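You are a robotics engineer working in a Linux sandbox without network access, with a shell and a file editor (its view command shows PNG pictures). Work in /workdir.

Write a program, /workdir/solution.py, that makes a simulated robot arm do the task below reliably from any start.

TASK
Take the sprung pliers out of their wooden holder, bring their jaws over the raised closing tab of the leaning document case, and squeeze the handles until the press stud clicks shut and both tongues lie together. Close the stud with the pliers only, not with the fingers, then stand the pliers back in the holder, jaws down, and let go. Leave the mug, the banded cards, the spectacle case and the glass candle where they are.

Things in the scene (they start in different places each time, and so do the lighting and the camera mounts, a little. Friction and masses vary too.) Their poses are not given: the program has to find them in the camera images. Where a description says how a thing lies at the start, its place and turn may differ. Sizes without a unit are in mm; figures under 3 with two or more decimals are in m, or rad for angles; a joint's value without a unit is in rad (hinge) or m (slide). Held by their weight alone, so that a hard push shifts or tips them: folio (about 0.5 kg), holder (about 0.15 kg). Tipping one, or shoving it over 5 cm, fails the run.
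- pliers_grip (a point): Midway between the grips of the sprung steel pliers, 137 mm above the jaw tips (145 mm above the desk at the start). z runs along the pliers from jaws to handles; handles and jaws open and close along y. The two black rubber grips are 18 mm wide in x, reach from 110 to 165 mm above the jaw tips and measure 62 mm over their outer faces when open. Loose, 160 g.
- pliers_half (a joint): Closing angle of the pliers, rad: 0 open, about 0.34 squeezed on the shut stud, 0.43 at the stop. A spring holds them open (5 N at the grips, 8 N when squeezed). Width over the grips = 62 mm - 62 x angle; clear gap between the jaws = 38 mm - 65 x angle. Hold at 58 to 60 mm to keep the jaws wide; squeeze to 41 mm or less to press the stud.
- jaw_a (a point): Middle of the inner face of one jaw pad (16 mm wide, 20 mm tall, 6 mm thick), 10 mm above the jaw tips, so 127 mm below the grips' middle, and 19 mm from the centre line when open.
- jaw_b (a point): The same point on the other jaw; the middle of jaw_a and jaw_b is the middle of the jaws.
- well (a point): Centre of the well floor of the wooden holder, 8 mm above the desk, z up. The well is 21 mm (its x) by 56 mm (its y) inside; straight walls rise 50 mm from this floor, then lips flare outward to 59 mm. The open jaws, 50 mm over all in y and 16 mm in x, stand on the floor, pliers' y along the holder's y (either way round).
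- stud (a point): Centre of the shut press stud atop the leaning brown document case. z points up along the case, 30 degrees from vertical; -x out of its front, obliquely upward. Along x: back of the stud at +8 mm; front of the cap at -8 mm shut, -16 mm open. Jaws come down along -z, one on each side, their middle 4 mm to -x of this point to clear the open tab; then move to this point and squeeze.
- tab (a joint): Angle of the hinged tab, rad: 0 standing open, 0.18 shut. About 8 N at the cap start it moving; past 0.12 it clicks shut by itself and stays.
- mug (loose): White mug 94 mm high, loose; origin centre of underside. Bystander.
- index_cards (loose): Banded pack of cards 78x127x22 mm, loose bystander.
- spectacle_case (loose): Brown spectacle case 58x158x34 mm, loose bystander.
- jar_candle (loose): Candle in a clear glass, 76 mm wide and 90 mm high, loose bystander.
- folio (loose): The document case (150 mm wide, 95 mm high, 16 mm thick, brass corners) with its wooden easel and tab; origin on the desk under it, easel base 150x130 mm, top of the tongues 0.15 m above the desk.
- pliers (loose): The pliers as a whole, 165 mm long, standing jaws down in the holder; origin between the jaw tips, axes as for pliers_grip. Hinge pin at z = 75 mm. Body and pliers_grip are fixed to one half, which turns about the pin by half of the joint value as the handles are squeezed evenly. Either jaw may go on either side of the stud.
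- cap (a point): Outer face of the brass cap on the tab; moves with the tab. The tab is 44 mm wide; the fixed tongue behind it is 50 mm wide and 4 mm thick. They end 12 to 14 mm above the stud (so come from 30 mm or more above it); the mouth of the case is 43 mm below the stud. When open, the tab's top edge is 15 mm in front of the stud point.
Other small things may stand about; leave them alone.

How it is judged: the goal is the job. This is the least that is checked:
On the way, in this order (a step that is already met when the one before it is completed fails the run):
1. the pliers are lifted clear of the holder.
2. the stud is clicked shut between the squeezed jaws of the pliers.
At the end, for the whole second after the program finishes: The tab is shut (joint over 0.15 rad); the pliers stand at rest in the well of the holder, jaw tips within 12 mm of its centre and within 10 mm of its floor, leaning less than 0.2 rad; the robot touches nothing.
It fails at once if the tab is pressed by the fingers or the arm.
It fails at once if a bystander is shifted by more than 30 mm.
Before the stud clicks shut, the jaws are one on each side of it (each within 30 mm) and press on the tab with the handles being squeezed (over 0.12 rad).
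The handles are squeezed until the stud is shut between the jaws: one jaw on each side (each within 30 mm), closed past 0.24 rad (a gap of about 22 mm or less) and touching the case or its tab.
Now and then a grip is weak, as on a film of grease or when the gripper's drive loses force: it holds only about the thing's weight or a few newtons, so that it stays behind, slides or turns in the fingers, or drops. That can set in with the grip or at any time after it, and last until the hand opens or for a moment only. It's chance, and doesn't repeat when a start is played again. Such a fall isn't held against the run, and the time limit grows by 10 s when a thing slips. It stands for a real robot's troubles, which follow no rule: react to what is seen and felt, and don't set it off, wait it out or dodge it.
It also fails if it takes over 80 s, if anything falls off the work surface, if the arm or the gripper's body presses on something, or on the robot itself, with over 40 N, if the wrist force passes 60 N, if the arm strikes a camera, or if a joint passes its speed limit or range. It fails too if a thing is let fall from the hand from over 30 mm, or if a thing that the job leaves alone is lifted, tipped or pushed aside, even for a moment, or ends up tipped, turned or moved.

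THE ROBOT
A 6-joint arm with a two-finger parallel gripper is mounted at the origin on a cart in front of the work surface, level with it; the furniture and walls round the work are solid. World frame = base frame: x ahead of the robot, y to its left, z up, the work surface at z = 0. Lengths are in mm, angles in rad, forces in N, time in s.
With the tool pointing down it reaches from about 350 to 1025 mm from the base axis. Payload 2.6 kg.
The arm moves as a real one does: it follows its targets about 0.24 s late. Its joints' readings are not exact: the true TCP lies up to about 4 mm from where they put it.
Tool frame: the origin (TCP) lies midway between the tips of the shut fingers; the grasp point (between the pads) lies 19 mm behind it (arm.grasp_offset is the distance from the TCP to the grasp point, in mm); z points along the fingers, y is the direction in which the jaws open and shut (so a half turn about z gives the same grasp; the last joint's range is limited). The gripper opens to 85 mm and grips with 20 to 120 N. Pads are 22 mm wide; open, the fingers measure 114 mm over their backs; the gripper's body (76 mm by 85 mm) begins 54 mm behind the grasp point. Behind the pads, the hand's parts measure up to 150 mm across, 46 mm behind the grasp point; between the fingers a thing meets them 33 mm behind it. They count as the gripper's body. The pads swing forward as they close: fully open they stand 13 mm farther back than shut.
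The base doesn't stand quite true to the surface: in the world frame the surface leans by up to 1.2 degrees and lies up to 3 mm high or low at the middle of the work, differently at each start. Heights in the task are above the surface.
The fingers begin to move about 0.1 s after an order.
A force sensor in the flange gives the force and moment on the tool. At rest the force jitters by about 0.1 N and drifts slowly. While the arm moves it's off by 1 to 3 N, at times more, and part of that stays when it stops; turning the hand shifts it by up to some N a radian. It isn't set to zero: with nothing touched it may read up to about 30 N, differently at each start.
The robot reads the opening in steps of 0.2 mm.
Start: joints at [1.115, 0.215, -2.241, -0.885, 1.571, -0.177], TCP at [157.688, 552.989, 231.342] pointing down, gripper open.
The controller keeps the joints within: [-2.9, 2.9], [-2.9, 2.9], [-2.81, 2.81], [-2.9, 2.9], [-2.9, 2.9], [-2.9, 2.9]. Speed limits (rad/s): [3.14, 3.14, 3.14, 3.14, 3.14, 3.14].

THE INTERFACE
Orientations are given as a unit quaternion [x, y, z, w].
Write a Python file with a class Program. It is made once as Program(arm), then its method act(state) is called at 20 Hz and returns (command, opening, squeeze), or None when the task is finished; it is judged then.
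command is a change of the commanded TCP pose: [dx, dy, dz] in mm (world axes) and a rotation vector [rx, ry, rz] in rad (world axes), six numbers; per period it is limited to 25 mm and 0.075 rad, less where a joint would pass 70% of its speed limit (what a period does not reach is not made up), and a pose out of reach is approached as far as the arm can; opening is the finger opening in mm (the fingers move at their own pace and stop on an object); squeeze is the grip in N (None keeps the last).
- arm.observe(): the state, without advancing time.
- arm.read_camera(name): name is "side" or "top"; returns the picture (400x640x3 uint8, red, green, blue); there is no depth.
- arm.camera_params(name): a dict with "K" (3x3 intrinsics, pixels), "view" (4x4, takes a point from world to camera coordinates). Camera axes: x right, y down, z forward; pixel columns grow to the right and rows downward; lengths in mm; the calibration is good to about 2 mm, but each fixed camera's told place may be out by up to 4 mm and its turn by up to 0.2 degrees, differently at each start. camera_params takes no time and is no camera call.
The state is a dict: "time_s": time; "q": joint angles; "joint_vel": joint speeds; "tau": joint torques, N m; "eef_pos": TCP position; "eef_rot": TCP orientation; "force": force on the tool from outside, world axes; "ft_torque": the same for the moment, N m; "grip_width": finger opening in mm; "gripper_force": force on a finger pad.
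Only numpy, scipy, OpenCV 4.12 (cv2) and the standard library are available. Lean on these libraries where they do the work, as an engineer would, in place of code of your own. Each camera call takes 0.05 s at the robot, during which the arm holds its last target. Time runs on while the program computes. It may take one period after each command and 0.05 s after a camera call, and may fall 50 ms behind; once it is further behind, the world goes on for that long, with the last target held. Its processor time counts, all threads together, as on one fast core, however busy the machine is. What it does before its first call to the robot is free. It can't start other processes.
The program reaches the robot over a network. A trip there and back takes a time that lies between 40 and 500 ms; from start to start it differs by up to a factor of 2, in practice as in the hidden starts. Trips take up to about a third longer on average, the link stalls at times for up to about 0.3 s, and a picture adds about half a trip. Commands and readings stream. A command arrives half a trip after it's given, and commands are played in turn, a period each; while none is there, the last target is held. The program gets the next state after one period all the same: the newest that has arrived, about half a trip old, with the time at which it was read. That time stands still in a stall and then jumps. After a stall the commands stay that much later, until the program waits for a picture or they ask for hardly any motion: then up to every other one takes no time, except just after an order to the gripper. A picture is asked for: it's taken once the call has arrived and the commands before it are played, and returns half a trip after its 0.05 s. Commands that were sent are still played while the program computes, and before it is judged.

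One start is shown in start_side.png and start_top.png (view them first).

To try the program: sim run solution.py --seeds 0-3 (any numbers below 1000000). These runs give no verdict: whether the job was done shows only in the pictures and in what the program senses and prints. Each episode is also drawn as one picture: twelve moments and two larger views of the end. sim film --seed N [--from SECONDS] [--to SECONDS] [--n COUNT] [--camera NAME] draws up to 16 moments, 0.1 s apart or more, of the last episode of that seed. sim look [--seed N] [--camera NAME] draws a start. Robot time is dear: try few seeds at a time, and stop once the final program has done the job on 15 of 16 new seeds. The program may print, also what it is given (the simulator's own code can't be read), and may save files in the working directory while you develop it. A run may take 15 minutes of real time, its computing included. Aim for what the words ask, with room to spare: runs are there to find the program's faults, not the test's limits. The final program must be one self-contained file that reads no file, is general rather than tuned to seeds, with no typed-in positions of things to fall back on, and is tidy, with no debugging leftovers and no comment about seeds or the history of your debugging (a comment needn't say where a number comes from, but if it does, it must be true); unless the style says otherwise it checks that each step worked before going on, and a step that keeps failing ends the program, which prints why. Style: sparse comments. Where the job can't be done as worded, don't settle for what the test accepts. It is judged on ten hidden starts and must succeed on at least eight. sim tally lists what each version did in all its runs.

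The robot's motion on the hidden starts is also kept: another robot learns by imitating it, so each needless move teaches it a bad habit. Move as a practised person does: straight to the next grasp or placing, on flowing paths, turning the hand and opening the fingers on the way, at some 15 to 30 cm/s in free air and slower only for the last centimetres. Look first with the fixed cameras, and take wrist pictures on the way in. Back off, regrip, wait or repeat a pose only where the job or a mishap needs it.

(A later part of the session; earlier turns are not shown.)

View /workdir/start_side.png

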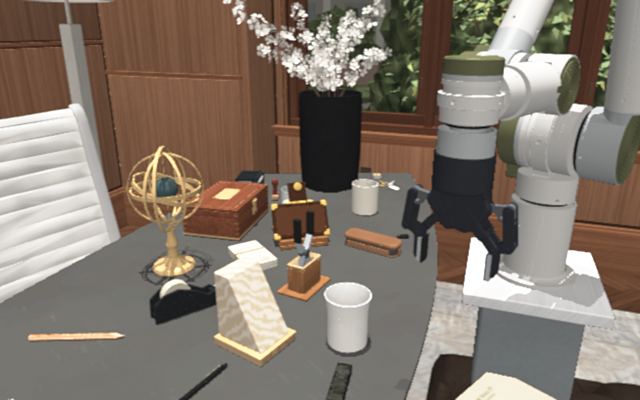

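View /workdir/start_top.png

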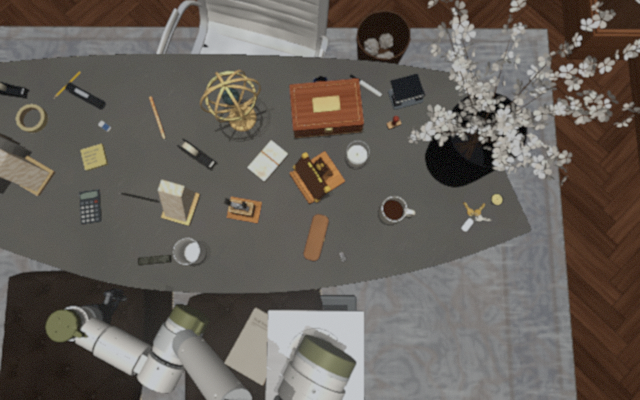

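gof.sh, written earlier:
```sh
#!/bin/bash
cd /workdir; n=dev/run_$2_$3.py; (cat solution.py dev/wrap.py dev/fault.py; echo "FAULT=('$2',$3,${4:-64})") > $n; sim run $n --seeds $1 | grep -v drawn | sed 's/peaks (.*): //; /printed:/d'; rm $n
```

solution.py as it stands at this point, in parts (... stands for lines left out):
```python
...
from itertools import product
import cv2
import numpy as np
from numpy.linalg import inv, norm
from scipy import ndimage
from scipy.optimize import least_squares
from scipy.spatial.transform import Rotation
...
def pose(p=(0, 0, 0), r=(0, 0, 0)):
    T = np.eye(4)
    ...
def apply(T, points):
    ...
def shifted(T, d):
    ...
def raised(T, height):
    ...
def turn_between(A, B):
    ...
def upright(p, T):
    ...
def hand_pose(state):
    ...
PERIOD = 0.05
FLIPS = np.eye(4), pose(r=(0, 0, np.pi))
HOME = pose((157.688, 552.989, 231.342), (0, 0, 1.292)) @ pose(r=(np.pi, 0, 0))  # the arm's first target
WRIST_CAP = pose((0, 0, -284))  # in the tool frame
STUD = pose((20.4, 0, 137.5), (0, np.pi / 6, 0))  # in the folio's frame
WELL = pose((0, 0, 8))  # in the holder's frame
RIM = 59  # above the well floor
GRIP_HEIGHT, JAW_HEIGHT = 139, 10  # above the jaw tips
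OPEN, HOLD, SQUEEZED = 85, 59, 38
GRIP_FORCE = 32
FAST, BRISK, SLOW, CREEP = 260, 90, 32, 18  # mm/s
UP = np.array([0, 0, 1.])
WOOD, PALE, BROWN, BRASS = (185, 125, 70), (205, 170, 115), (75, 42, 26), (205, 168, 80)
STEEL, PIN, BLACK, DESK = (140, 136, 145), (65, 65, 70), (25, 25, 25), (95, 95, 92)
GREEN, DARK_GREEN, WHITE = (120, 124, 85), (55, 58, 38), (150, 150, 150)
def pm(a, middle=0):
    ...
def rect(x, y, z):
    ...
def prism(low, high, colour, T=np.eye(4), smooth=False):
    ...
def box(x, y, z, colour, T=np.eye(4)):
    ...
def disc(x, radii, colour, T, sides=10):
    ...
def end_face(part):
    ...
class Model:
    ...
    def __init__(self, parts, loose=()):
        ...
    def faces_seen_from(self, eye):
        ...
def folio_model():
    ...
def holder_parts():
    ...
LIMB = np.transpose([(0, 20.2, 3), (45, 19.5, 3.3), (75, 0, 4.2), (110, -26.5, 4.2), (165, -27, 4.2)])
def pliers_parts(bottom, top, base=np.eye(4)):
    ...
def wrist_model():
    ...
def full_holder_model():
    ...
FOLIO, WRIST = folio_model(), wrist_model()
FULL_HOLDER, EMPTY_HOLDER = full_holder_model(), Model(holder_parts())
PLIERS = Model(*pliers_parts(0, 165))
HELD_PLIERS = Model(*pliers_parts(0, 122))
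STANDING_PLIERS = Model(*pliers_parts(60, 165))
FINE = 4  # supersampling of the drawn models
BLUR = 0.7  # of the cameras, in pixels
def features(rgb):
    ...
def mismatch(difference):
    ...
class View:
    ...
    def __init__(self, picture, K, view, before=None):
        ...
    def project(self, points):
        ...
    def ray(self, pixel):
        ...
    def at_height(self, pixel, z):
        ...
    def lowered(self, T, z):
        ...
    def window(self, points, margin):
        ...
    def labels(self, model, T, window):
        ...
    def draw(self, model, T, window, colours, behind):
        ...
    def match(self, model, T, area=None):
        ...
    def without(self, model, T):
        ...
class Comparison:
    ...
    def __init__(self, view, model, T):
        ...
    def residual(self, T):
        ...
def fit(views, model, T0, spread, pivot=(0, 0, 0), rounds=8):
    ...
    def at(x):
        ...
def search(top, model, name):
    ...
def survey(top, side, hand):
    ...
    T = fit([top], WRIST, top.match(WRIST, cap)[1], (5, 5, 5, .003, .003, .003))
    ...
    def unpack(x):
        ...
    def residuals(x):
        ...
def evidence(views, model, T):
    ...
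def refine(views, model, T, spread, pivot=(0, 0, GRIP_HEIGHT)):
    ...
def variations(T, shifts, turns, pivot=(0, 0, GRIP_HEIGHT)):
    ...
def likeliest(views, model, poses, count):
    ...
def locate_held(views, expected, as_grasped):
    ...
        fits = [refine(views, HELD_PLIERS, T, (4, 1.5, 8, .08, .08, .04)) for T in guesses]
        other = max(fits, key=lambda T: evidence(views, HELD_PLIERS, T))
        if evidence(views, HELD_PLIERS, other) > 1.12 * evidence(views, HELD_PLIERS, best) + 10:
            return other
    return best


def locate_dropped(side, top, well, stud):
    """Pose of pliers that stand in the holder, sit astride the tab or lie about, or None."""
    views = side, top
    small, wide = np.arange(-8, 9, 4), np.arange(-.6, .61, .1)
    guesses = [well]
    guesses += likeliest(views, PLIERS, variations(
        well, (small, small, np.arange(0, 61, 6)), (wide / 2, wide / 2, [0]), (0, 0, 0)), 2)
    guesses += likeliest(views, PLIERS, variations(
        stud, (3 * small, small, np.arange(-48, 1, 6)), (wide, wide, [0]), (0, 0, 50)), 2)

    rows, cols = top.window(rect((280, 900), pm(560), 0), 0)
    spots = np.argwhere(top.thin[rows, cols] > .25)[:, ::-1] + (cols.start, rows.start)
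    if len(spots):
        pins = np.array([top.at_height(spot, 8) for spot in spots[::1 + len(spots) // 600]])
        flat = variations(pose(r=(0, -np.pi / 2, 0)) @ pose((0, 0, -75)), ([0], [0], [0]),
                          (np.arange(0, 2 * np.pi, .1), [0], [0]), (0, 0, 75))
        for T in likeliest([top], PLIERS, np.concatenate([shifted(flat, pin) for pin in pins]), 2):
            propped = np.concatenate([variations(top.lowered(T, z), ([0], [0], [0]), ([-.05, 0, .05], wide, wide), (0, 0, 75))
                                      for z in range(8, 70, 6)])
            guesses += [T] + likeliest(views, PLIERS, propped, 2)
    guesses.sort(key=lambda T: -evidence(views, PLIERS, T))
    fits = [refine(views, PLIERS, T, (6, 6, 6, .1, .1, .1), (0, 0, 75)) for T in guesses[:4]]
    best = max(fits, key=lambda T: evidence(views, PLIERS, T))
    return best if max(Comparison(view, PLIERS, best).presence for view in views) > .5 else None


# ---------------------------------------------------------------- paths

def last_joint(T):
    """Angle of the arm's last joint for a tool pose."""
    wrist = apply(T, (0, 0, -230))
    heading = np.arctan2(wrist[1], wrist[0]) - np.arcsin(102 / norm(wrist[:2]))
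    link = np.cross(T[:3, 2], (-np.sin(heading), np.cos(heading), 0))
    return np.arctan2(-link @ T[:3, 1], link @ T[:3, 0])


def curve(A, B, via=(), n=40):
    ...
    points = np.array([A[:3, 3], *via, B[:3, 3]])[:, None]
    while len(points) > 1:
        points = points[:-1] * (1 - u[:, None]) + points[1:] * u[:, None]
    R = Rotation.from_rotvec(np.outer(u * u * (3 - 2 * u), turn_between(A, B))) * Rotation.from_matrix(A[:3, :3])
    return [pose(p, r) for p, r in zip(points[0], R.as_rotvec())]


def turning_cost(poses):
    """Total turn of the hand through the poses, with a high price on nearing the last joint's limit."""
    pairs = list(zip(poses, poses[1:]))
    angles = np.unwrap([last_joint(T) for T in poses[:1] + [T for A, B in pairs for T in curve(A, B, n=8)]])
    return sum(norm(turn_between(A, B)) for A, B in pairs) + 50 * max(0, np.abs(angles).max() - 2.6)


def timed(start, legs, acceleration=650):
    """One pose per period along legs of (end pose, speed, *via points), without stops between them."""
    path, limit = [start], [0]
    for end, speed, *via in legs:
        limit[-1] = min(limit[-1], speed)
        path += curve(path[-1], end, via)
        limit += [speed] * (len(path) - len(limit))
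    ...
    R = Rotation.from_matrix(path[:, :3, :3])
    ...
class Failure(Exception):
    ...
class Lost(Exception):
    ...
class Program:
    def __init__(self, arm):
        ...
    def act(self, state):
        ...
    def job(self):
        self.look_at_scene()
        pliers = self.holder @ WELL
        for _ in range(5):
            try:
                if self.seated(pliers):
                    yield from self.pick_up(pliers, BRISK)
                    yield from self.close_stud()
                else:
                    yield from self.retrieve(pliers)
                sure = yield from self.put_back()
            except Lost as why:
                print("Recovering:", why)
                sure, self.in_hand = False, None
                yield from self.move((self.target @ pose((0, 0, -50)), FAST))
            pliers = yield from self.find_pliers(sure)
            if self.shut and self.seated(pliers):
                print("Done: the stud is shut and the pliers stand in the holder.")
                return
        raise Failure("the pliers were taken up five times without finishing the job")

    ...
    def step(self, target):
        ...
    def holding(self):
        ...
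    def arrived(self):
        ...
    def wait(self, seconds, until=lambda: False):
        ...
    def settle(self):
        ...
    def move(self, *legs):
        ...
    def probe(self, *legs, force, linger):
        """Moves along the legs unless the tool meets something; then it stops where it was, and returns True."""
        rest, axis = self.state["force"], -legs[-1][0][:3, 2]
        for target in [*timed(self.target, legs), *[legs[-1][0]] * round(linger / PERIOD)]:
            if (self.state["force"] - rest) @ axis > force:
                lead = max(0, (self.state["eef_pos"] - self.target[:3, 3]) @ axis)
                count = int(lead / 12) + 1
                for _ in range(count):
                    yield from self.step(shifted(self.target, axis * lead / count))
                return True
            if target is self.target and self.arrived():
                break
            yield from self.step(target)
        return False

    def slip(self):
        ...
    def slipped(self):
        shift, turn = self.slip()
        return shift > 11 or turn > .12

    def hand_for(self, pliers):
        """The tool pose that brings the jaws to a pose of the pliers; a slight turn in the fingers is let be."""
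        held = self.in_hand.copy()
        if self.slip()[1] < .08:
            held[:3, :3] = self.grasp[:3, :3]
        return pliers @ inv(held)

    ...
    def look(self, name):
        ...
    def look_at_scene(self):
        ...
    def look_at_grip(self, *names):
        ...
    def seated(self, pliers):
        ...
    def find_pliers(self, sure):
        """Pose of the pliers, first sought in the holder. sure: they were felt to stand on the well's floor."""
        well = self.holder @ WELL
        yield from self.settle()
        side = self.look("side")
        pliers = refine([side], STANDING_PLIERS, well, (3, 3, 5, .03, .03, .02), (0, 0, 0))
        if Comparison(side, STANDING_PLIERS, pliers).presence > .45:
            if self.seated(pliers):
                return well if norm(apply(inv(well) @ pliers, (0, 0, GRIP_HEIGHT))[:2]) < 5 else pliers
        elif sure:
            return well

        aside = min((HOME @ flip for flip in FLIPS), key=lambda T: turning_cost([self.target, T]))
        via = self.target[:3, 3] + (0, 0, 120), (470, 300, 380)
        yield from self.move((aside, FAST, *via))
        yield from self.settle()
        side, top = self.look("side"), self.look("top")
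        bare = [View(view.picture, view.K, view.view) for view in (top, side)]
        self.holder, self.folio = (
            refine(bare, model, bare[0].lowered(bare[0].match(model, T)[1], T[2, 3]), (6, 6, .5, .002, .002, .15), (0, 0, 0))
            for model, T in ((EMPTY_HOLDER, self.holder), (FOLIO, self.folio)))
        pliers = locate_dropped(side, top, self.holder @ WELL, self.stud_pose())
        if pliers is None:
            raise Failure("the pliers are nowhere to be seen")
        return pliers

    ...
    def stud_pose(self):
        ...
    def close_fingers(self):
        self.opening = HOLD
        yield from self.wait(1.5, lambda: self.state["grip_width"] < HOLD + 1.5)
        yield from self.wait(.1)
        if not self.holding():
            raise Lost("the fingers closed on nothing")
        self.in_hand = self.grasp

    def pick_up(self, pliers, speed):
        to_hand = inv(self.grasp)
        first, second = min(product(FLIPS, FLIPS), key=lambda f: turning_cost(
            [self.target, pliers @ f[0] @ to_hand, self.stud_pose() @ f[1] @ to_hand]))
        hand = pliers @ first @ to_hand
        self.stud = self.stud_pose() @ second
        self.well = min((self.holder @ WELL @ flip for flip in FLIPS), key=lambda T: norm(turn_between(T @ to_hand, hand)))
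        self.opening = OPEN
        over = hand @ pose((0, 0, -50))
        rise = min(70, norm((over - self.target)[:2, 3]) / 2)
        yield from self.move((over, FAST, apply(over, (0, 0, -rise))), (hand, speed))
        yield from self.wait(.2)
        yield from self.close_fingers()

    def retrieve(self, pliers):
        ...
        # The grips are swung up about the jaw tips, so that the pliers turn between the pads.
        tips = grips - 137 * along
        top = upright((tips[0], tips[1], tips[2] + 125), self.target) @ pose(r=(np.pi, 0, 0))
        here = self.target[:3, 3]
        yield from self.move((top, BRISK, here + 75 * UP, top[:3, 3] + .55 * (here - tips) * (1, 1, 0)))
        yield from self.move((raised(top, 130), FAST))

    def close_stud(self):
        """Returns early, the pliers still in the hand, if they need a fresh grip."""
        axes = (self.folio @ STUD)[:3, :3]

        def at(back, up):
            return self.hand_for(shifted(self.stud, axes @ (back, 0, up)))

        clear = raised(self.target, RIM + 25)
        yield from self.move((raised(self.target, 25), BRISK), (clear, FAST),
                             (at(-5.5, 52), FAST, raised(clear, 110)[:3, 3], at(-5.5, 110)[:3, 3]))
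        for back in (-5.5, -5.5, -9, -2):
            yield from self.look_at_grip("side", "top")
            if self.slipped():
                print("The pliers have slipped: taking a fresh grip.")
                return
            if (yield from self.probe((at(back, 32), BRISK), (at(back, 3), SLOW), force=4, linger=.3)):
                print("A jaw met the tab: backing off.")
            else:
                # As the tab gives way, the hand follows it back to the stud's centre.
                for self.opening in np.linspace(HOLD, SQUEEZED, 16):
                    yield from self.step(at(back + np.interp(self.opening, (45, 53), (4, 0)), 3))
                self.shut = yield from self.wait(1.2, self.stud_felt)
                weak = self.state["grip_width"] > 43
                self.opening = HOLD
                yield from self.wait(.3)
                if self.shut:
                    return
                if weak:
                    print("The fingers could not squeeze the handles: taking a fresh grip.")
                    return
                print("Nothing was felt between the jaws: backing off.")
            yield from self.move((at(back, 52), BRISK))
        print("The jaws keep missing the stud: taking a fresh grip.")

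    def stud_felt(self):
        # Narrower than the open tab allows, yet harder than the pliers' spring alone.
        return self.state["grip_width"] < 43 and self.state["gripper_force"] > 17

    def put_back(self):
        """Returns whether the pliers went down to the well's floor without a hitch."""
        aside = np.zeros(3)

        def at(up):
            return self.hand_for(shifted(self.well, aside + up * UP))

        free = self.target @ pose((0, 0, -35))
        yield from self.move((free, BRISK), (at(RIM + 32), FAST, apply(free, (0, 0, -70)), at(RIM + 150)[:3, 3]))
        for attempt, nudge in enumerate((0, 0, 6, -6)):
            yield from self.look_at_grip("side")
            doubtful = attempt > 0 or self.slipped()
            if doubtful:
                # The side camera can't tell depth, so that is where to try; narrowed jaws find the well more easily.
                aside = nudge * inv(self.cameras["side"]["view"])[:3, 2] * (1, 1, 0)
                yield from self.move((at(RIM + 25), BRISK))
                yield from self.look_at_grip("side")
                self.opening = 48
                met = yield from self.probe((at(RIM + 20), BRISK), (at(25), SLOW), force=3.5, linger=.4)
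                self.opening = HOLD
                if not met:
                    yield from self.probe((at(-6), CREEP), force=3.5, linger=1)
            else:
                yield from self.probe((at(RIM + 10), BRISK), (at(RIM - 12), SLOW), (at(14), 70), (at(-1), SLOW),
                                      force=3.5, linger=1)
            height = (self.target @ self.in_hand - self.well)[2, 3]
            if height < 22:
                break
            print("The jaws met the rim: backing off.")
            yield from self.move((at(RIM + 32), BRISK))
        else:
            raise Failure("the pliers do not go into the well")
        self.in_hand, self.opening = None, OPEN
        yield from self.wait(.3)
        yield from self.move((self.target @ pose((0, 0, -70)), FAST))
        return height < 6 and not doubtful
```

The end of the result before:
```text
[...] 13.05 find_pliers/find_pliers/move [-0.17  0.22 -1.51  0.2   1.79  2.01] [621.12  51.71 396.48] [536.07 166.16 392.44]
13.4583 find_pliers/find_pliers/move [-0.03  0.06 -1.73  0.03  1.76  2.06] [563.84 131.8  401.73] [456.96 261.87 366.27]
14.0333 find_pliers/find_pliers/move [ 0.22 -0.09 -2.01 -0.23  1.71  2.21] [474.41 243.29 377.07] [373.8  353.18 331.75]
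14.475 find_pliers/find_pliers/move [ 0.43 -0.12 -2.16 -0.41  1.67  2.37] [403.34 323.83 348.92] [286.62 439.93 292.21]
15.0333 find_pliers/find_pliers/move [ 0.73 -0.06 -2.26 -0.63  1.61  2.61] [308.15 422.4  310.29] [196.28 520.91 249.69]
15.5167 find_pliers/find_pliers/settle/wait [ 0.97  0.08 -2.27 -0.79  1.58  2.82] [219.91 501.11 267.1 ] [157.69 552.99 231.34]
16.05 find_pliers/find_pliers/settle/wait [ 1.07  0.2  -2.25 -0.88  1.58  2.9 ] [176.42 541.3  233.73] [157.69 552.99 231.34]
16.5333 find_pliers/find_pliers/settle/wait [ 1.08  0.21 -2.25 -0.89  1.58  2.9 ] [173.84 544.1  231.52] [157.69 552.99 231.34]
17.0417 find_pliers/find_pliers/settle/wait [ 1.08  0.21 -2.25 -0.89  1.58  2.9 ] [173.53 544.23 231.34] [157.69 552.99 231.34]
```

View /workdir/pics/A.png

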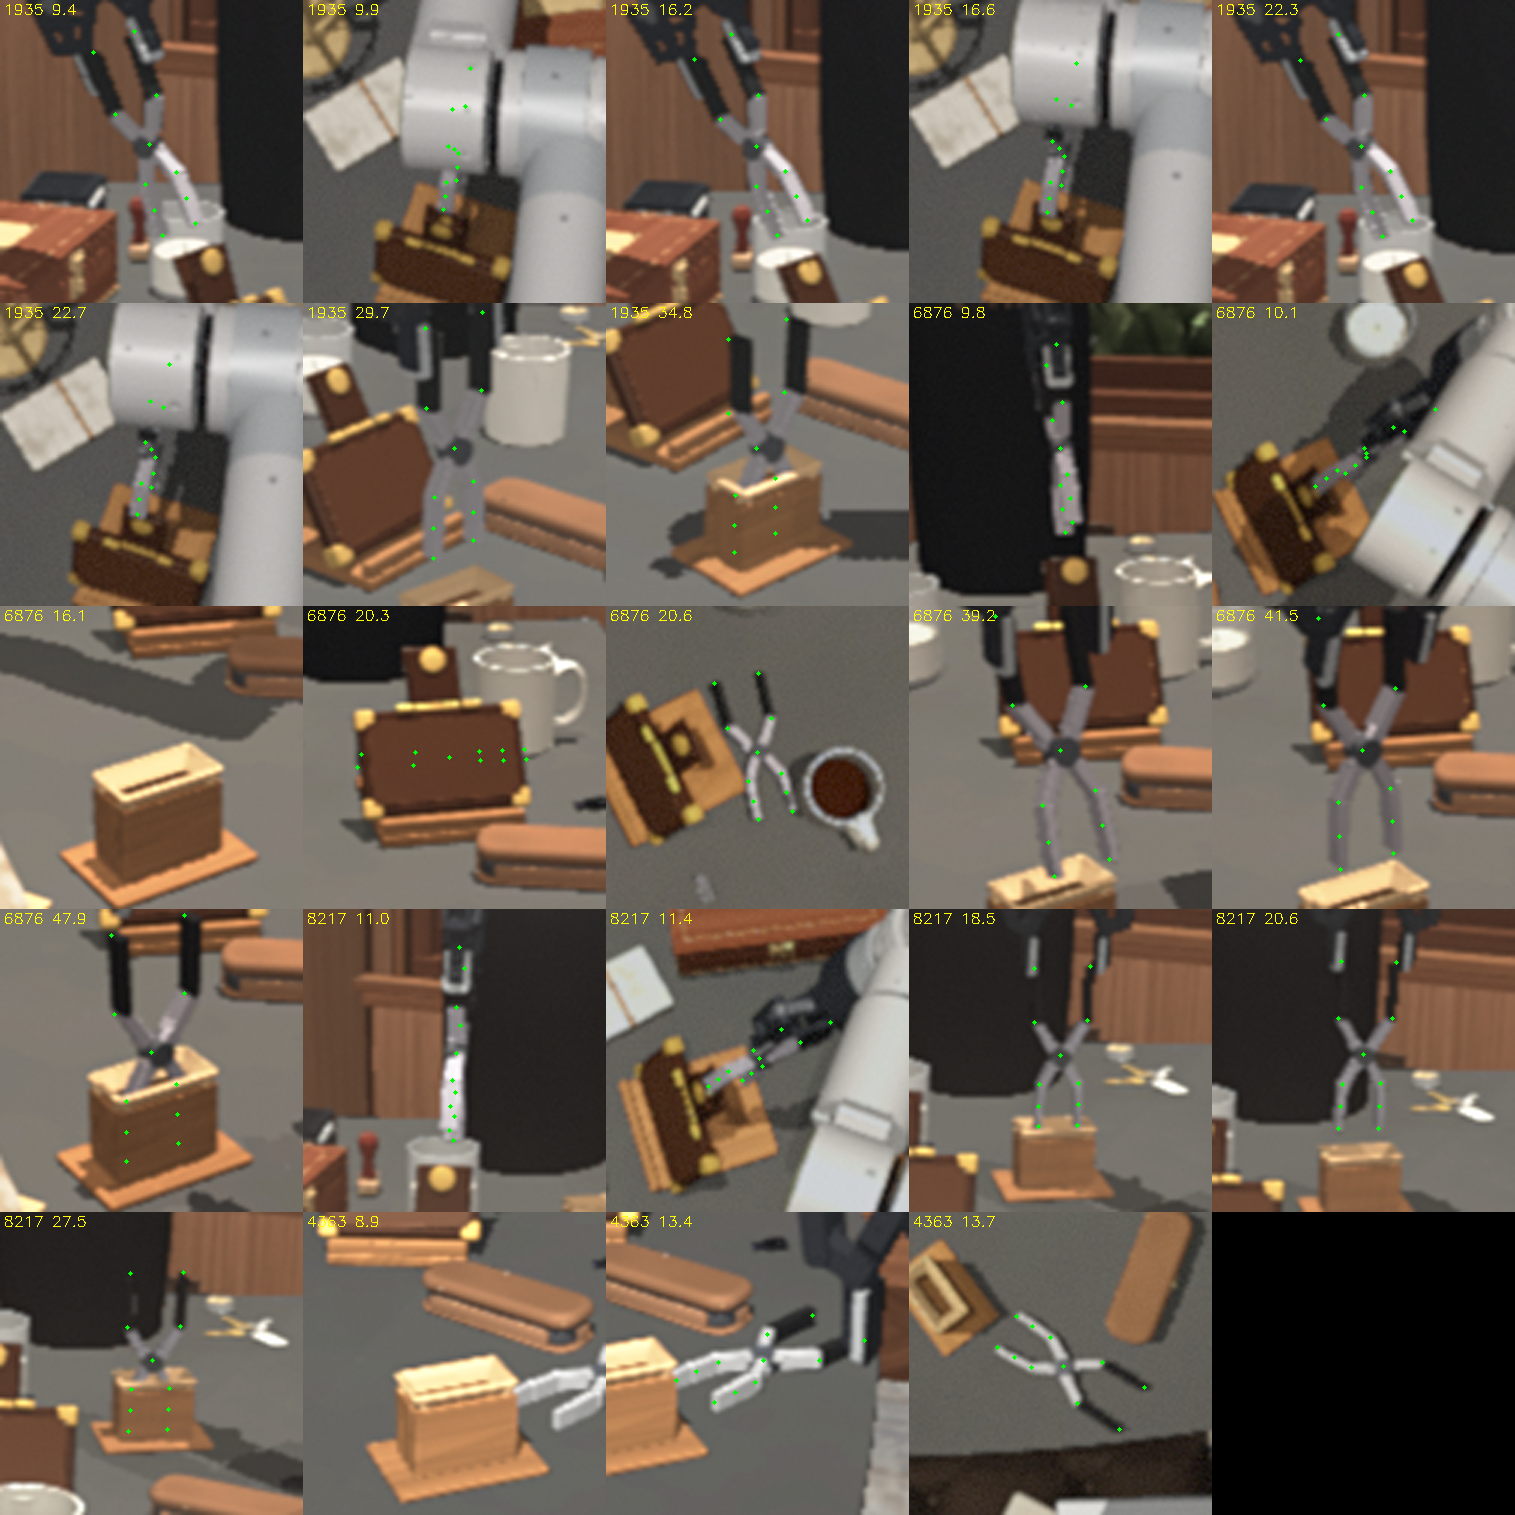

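```bash
cd /workdir; python3 - <<'E'
s=open('solution.py').read()
def cut(a,b,new):
    global s
    i=s.index(a);j=s.index(b,i) if b else len(s);s=s[:i]+new+s[j:]
def rep(a,b):
    global s
    assert a in s,a
    s=s.replace(a,b)
cut("def last_joint","def curve",'''def wrist(T):
    return apply(T, (0, 0, -230))[:2]


def last_joint(T):
    """Angle of the arm's last joint for a tool pose."""
    x, y = wrist(T)
    heading = np.arctan2(y, x) - np.arcsin(102 / max(np.hypot(x, y), 102))
    link = np.cross(T[:3, 2], (-np.sin(heading), np.cos(heading), 0))
    return np.arctan2(-link @ T[:3, 1], link @ T[:3, 0])


''')
cut("def turning_cost","def timed",'''def turning_cost(poses):
    """Total turn of the hand through the poses, plus a price for nearing the last joint's limit or the base."""
    pairs = list(zip(poses, poses[1:]))
    angles = np.unwrap([last_joint(T) for T in poses[:1] + [T for A, B in pairs for T in curve(A, B, n=8)]])
    return (sum(norm(turn_between(A, B)) for A, B in pairs) + 50 * max(0, np.abs(angles).max() - 2.6)
            + sum(max(0, 450 - norm(wrist(T))) / 15 for T in poses[1:]))


''')
rep("yield from self.pick_up(pliers, BRISK)","yield from self.pick_up(pliers)")
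rep("return shift > 11 or turn > .12","return shift > 10 or turn > .085")
rep('''        if self.slip()[1] < .08:''','''        if not self.slipped():''')
rep('''        rest, axis = self.state["force"], -legs[-1][0][:3, 2]
        for target in [*timed(self.target, legs), *[legs[-1][0]] * round(linger / PERIOD)]:
''','''        before, end = [self.target, *(leg[0] for leg in legs)][-2:]
        rest, axis = self.state["force"], (before - end)[:3, 3] / norm((before - end)[:3, 3])
        for target in [*timed(self.target, legs), *[end] * round(linger / PERIOD)]:
''')
rep('''        aside = min((HOME @ flip for flip in FLIPS), key=lambda T: turning_cost([self.target, T]))
''','''        aside = min((HOME @ pose(r=(0, 0, yaw)) for yaw in np.arange(-3, 3.1, .5)),
                    key=lambda T: turning_cost([self.target, T]) + 2 * max(0, abs(last_joint(T)) - .8))
''')
rep('''        bare = [View(view.picture, view.K, view.view) for view in (top, side)]
        self.holder, self.folio = (
            refine(bare, model, bare[0].lowered(bare[0].match(model, T)[1], T[2, 3]), (6, 6, .5, .002, .002, .15), (0, 0, 0))
            for model, T in ((EMPTY_HOLDER, self.holder), (FOLIO, self.folio)))
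''','''        self.holder = locate_again(side, top, EMPTY_HOLDER, self.holder)
        self.folio = locate_again(side, top, FOLIO, self.folio)
''')
rep('''def locate_dropped(''','''def locate_again(side, top, model, T):
    """Pose of a thing on the desk that may have been shoved a little."""
    side, top = (View(view.picture, view.K, view.view) for view in (side, top))
    moved = top.lowered(top.match(model, T)[1], T[2, 3])
    start = max(T, moved, key=lambda T: evidence([side, top], model, T))
    return refine([side, top], model, start, (6, 6, .5, .002, .002, .15), (0, 0, 0))


def locate_dropped(''')
rep('''            propped = np.concatenate([variations(top.lowered(T, z), ([0], [0], [0]), ([-.05, 0, .05], wide, wide), (0, 0, 75))
                                      for z in range(8, 70, 6)])
            guesses += [T] + likeliest(views, PLIERS, propped, 2)''','''            tilted = variations(np.eye(4), ([0], [0], [0]), ([-.05, 0, .05], wide, wide), (0, 0, 75))
            propped = np.concatenate([top.lowered(T, z) @ tilted for z in range(8, 70, 6)])
            guesses += [T] + likeliest(views, PLIERS, propped, 2)''')
cut("    def pick_up","    def close_stud",'''    def pick_up(self, pliers):
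        to_hand = inv(self.grasp)
        first, second = min(product(FLIPS, FLIPS), key=lambda f: turning_cost(
            [self.target, pliers @ f[0] @ to_hand, self.stud_pose() @ f[1] @ to_hand]))
        self.well = upright((*pliers[:2, 3], (self.holder @ WELL)[2, 3]), pliers @ first)
        self.stud = self.stud_pose() @ second
        self.opening = OPEN
        hand = pliers @ first @ to_hand
        over = hand @ pose((0, 0, -50))
        rise = min(70, norm((over - self.target)[:2, 3]) / 2)
        yield from self.move((over, FAST, apply(over, (0, 0, -rise))), (hand, BRISK))
        yield from self.wait(.2)
        yield from self.close_fingers()

    def grasp_from_above(self, pliers):
        """Tool pose that takes lying pliers by the middle of their grips, with the tips of the pads."""
        grips, across = apply(pliers, (0, 0, 137)), pliers[:3, 1]
        if abs(across[2]) > .7:
            raise Failure("the pliers lie on edge and can't be grasped")
        desk = (self.holder + self.folio)[2, 3] / 2
        if grips[2] < desk + 14 and abs(across[2]) < .2:
            grips[2], across = desk + 7, across * (1, 1, 0) / norm(across[:2])
        down = across * across[2] - UP
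        down /= norm(down)
        hand = np.eye(4)
        hand[:3] = np.c_[np.cross(across, down), across, down, grips + 6 * down]
        return hand

    def retrieve(self, pliers):
        """Takes up pliers that are not in the well, so that they hang jaws down."""
        lying = pliers[2, 2] < .5
        hand = self.grasp_from_above(pliers) if lying else pliers @ inv(self.grasp)
        if not 350 < norm(wrist(hand)) < 950:
            raise Failure("the pliers lie out of reach")
        options = []
        for hand in (hand @ flip for flip in FLIPS):
            # Lying pliers swing down between the pads, but friction stops them short of upright.
            sag = .35 * np.sign(hand[:3, 0] @ pliers[:3, 2]) * lying
            held = pose(r=(0, -sag, 0)) @ self.grasp
            options += [(hand, held, self.holder @ WELL @ flip) for flip in FLIPS]
        hand, held, self.well = min(options, key=lambda o: turning_cost([self.target, o[0], o[2] @ inv(o[1])]))

        self.opening = 78 if lying else OPEN
        over, near = (hand @ pose((0, 0, -back)) for back in ((150, 30) if lying else (90, 50)))
        yield from self.move((over, FAST, (*over[:2, 3], 330)), (near, BRISK))
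        yield from self.settle()
        if (yield from self.probe((hand, CREEP if lying else SLOW), force=4, linger=1)):
            if norm((self.target - hand)[:3, 3]) > 9:
                raise Lost("the fingers met something on the way to the pliers")
            yield from self.move((self.target @ pose((0, 0, -8)), SLOW))
            yield from self.wait(.3)
        yield from self.close_fingers()
        self.in_hand = held
        if lying:
            here, tips = self.target[:3, 3], pliers[:3, 3]
            up = upright(tips + 130 * UP, self.target) @ pose(r=(np.pi, 0, 0))
            yield from self.move((up, BRISK, here + 75 * UP, up[:3, 3] + .55 * (here - tips) * (1, 1, 0)),
                                 (raised(up, 100), FAST))
        else:
            yield from self.move((self.target @ pose((0, 0, -45)), BRISK))

''')
cut("                # As the tab gives way","            yield from self.move((at(back, 52), BRISK))",'''                self.shut, weak = yield from self.squeeze(at(back, 3), at(back + 4, 3))
                if self.shut:
                    return
                if weak:
                    print("The fingers could not squeeze the handles: taking a fresh grip.")
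                    return
                print("Nothing was felt between the jaws: backing off.")
''')
cut("    def stud_felt","    def put_back",'''    def squeeze(self, start, centre):
        """Squeezes and relaxes the handles. Returns whether the stud shut, and whether the fingers stalled."""
        clicked = shut = False
        for self.opening in [*np.linspace(HOLD, SQUEEZED, 16), *[SQUEEZED] * 24]:
            # The hand follows the tab as it gives way.
            yield from self.step(shifted(start, (centre - start)[:3, 3] * np.interp(self.opening, (45, 53), (1, 0))))
            width, force = self.state["grip_width"], self.state["gripper_force"]
            # The spring alone gives under 10 N, and the open tab keeps the handles over 46 mm apart.
            clicked |= 44 < width < 52 and force > 10.5
            shut = width < 42.5 and (force > 17 or clicked and force > 11.5)
            if shut:
                break
        self.opening = HOLD
        yield from self.wait(.3)
        return shut, width > 42.5

''')
rep('''                yield from self.look_at_grip("side")
                self.opening = 48''','''                yield from self.look_at_grip("side", "top")
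                self.opening = 48''')
rep("self.probe((at(-6), CREEP)","self.probe((at(-10), CREEP)")
open('solution.py','w').write(s)
E
cat > dev/t7.py <<'E'
import sys;sys.path.insert(0,'.')
from solution import *
rng=np.random.default_rng(0);G=inv(pose((0,0,120.3),(np.pi,0,0)));M=[]
for i in range(300):
    h=pose((rng.uniform(370,610),rng.uniform(-330,390),8),(0,0,rng.uniform(0,np.pi)));f=pose((rng.uniform(440,600),rng.uniform(-190,160),0),(0,0,rng.uniform(-1.75,0)))
    S=f@STUD@pose((0,0,-10),(0,0,np.pi/2))
    P=min(([HOME,h@a@G,S@b@G] for a,b in product(FLIPS,FLIPS)),key=turning_cost)
    M.append(np.abs(np.unwrap([last_joint(T) for A,B in zip(P,P[1:]) for T in curve(A,B,n=8)])).max())
print(np.percentile(M,[50,90,99,100]))
E
python3 dev/t7.py; dev/gof.sh 1 early 12 70; dev/gof.sh 5 in 12; dev/gof.sh 6-7 back 12 70;  dev/gof.sh 8-9 sq 14 68
```

```text
[1.48286156 2.14794136 2.56422193 2.62338095]
seed 1: ran (63.98 s, 3.4 s of it while the program computed)
  {'wrist_N': 22.75, 'joint_speed': 0.46}
      FAULT ('early', 12, 70) 8.7917
    Recovering: the pliers left the fingers
      t=19.6 found False 2 [ 82.3 -18.    0.3] axis x10 [-9.7  2.5  0.1] z 10 [0.76, 0.78]
      t=34.6 tips [49.  -4.6 -6.6] turn [ -1.5 -24.1   2.6] pres [0.77]
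      t=36.9 tips [40.5 -3.1 -9.3] turn [ -1.2 -20.2   3.5] pres [0.8, 0.68]
      t=43.8 found False 1 [0. 0. 0.] axis x10 [ 0.  0. 10.] z 10 [0.55]
      t=50.3 tips [ 2.8 -3.  -2. ] turn [-1.1  0.4 -2.2] pres [0.79, 0.75]
      t=57.5 tips [ 4.1 -3.2 -4.8] turn [-0.6  0.4 -1.8] pres [0.78]
      t=62.5 found True 1 [ 2.3  0.9 -0. ] axis x10 [ 0.1  0.5 10. ] z 10 [0.65]
    Done: the stud is shut and the pliers stand in the holder.
    /workdir/data/r_23121368.pkl
1 run
seed 5: ran (57.59 s, 3.21 s of it while the program computed)
  {'wrist_N': 17.78, 'joint_speed': 0.42}
      t=10.1 tips [-1.5 -0.9 -2.1] turn [-0.5 -0.4  0.2] pres [0.86, 0.6]
      FAULT ('in', 12, 64) 11.125
    Recovering: the pliers left the fingers
      t=20.6 found False 2 [-323.1  235.8  105.7] axis x10 [ 3.4 -6.8  6.6] z 117 [0.72, 0.79]
      t=33.3 tips [-6.1  0.2 -2.1] turn [-0.   2.3  0.6] pres [0.73]
      t=37.9 found True 1 [-0.  0. -0.] axis x10 [-0. -0. 10.] z 13 [0.64]
      t=44.3 tips [-0.5  1.6 -1.9] turn [ 0.1 -0.3  0.5] pres [0.87, 0.58]
      t=51.5 tips [-7.5  1.7  0.3] turn [0.5 2.3 0.3] pres [0.74]
      t=56.2 found True 1 [ 1.3  6.  -2.8] axis x10 [ 0.2 -0.2 10. ] z 10 [0.74]
    Done: the stud is shut and the pliers stand in the holder.
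    /workdir/data/r_23189204.pkl
1 run
seed 6: ran (50.42 s, 3.89 s of it while the program computed)
  {'wrist_N': 18.04, 'joint_speed': 0.45}
      t=10.9 tips [ 2.4  0.6 -0.4] turn [ 0.2 -0.7  1.1] pres [0.82, 0.64]
      FAULT ('back', 12, 70) 15.6
    Recovering: the pliers left the fingers
      t=25.3 found False 2 [-148.4   72.2    0.8] axis x10 [ 8.   6.  -0.2] z 10 [0.72, 0.75]
      t=40.5 tips [-48.9   3.    3.4] turn [ 0.2 21.7  0. ] pres [0.7]
      t=42.0 tips [-55.2   6.    4.7] turn [ 0.5 23.9 -0.1] pres [0.75, 0.35]
      t=48.9 found False 1 [0. 0. 0.] axis x10 [ 0.  0. 10.] z 9 [0.31]
    Done: the stud is shut and the pliers stand in the holder.
    /workdir/data/r_23247694.pkl
seed 7: ran (48.24 s, 2.95 s of it while the program computed)
  {'wrist_N': 21.86, 'joint_speed': 0.35}
      t=9.7 tips [ 1.9  1.3 -2.6] turn [ 0.2 -0.8 -0.8] pres [0.84, 0.66]
      FAULT ('back', 12, 70) 13.625
    Recovering: the pliers left the fingers
      t=23.3 found False 2 [-142.    -3.8    0.2] axis x10 [-7.7 -6.3 -0.1] z 7 [-0.8, 0.77]
      t=38.3 tips [45.7  6.  -3.4] turn [  2.6 -22.6   0.4] pres [0.81]
      t=40.2 tips [45.6  5.8 -3.4] turn [  2.2 -22.7   0.7] pres [0.8, 0.63]
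      t=46.8 found False 1 [0. 0. 0.] axis x10 [-0. -0. 10.] z 7 [0.65]
    Done: the stud is shut and the pliers stand in the holder.
    /workdir/data/r_23245460.pkl
2 run
seed 8: stopped at 80.00 s: out of time (80.0 s, 4.92 s of it while the program computed)
  {'wrist_N': 39.13, 'joint_speed': 0.4}
      t=10.1 tips [-1.5  1.6 -2.3] turn [0.4 0.1 0.2] pres [0.84, 0.71]
      FAULT ('sq', 14, 68) 12.325
    Recovering: the pliers left the fingers
      t=22.5 found False 2 [-216.1  133.   105.1] axis x10 [ 5.1 -5.2  6.8] z 115 [0.45, 0.76]
      t=35.2 tips [ -4.9 -10.4  -1.4] turn [-3.9  1.4  2. ] pres [0.75]
      t=40.3 found True 1 [-2.2 -1.7 -4.2] axis x10 [ 0.4 -0.5 10. ] z 6 [0.71]
      t=46.6 tips [-5.1  2.8  2.5] turn [ 0.8 -3.5  0.2] pres [0.82, 0.67]
    The pliers have slipped: taking a fresh grip.
      t=51.2 tips [-11.2   3.7   5.5] turn [ 1.4 -3.1  0.6] pres [0.75]
      t=52.9 tips [-11.1   3.1   5.4] turn [ 1.1 -3.2  0.4] pres [0.74, 0.31]
    The jaws met the rim: backing off.
      t=55.5 tips [-9.8  1.2  7. ] turn [ 0.7 -3.6  0.2] pres [0.74]
      t=57.4 tips [-6.3 -0.7  7.2] turn [-0.2 -4.9  0.5] pres [0.71, 0.01]
    The jaws met the rim: backing off.
      t=60.4 tips [-4.6 -1.9  6.6] turn [-0.8 -5.3  0.5] pres [0.75]
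      t=62.1 tips [-5.6 -0.7  7.4] turn [-0.4 -5.5  0.2] pres [0.73, -0.81]
    The jaws met the rim: backing off.
      t=64.9 tips [-8.6 -0.3  9.7] turn [-0.1 -4.7  0.3] pres [0.75]
      t=66.8 tips [-5.1 -2.3  9.6] turn [-0.7 -5.4  0.1] pres [0.73, -0.83]
      t=73.2 found False 1 [-0. -0.  0.] axis x10 [ 0.  0. 10.] z 10 [0.47]
      t=79.6 tips [-4.   1.9 -2.1] turn [0.3 0.9 0.6] pres [0.84, 0.65]
seed 9: ran (58.8 s, 3.83 s of it while the program computed)
  {'wrist_N': 14.66, 'joint_speed': 0.32}
      t=10.0 tips [ 1.8 -3.1 -2.3] turn [-0.9  0.6  0.5] pres [0.82, 0.68]
      FAULT ('sq', 14, 68) 12.25
    Recovering: the pliers left the fingers
      t=22.1 found False 2 [ -54.2 -359.8   98.3] axis x10 [ 5.3 -4.2  7.4] z 103 [0.72, 0.77]
      t=34.3 tips [-0.6  1.1 -3.7] turn [0.1 0.1 0.5] pres [0.61]
      t=39.3 found True 1 [-0.  0.  0.] axis x10 [ 0.  0. 10.] z 4 [0.73]
      t=45.5 tips [ 1.9 -3.9 -1.9] turn [-1.4  0.8  0.2] pres [0.82, 0.67]
      t=52.3 tips [ 0.6 -1.1 -3.3] turn [-0.6  0.9  0.3] pres [0.63]
      t=57.4 found True 1 [-1.9  0.  -0.5] axis x10 [-0.1  0.3 10. ] z 4 [0.8]
    Done: the stud is shut and the pliers stand in the holder.
    /workdir/data/r_23318820.pkl
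2 run
```

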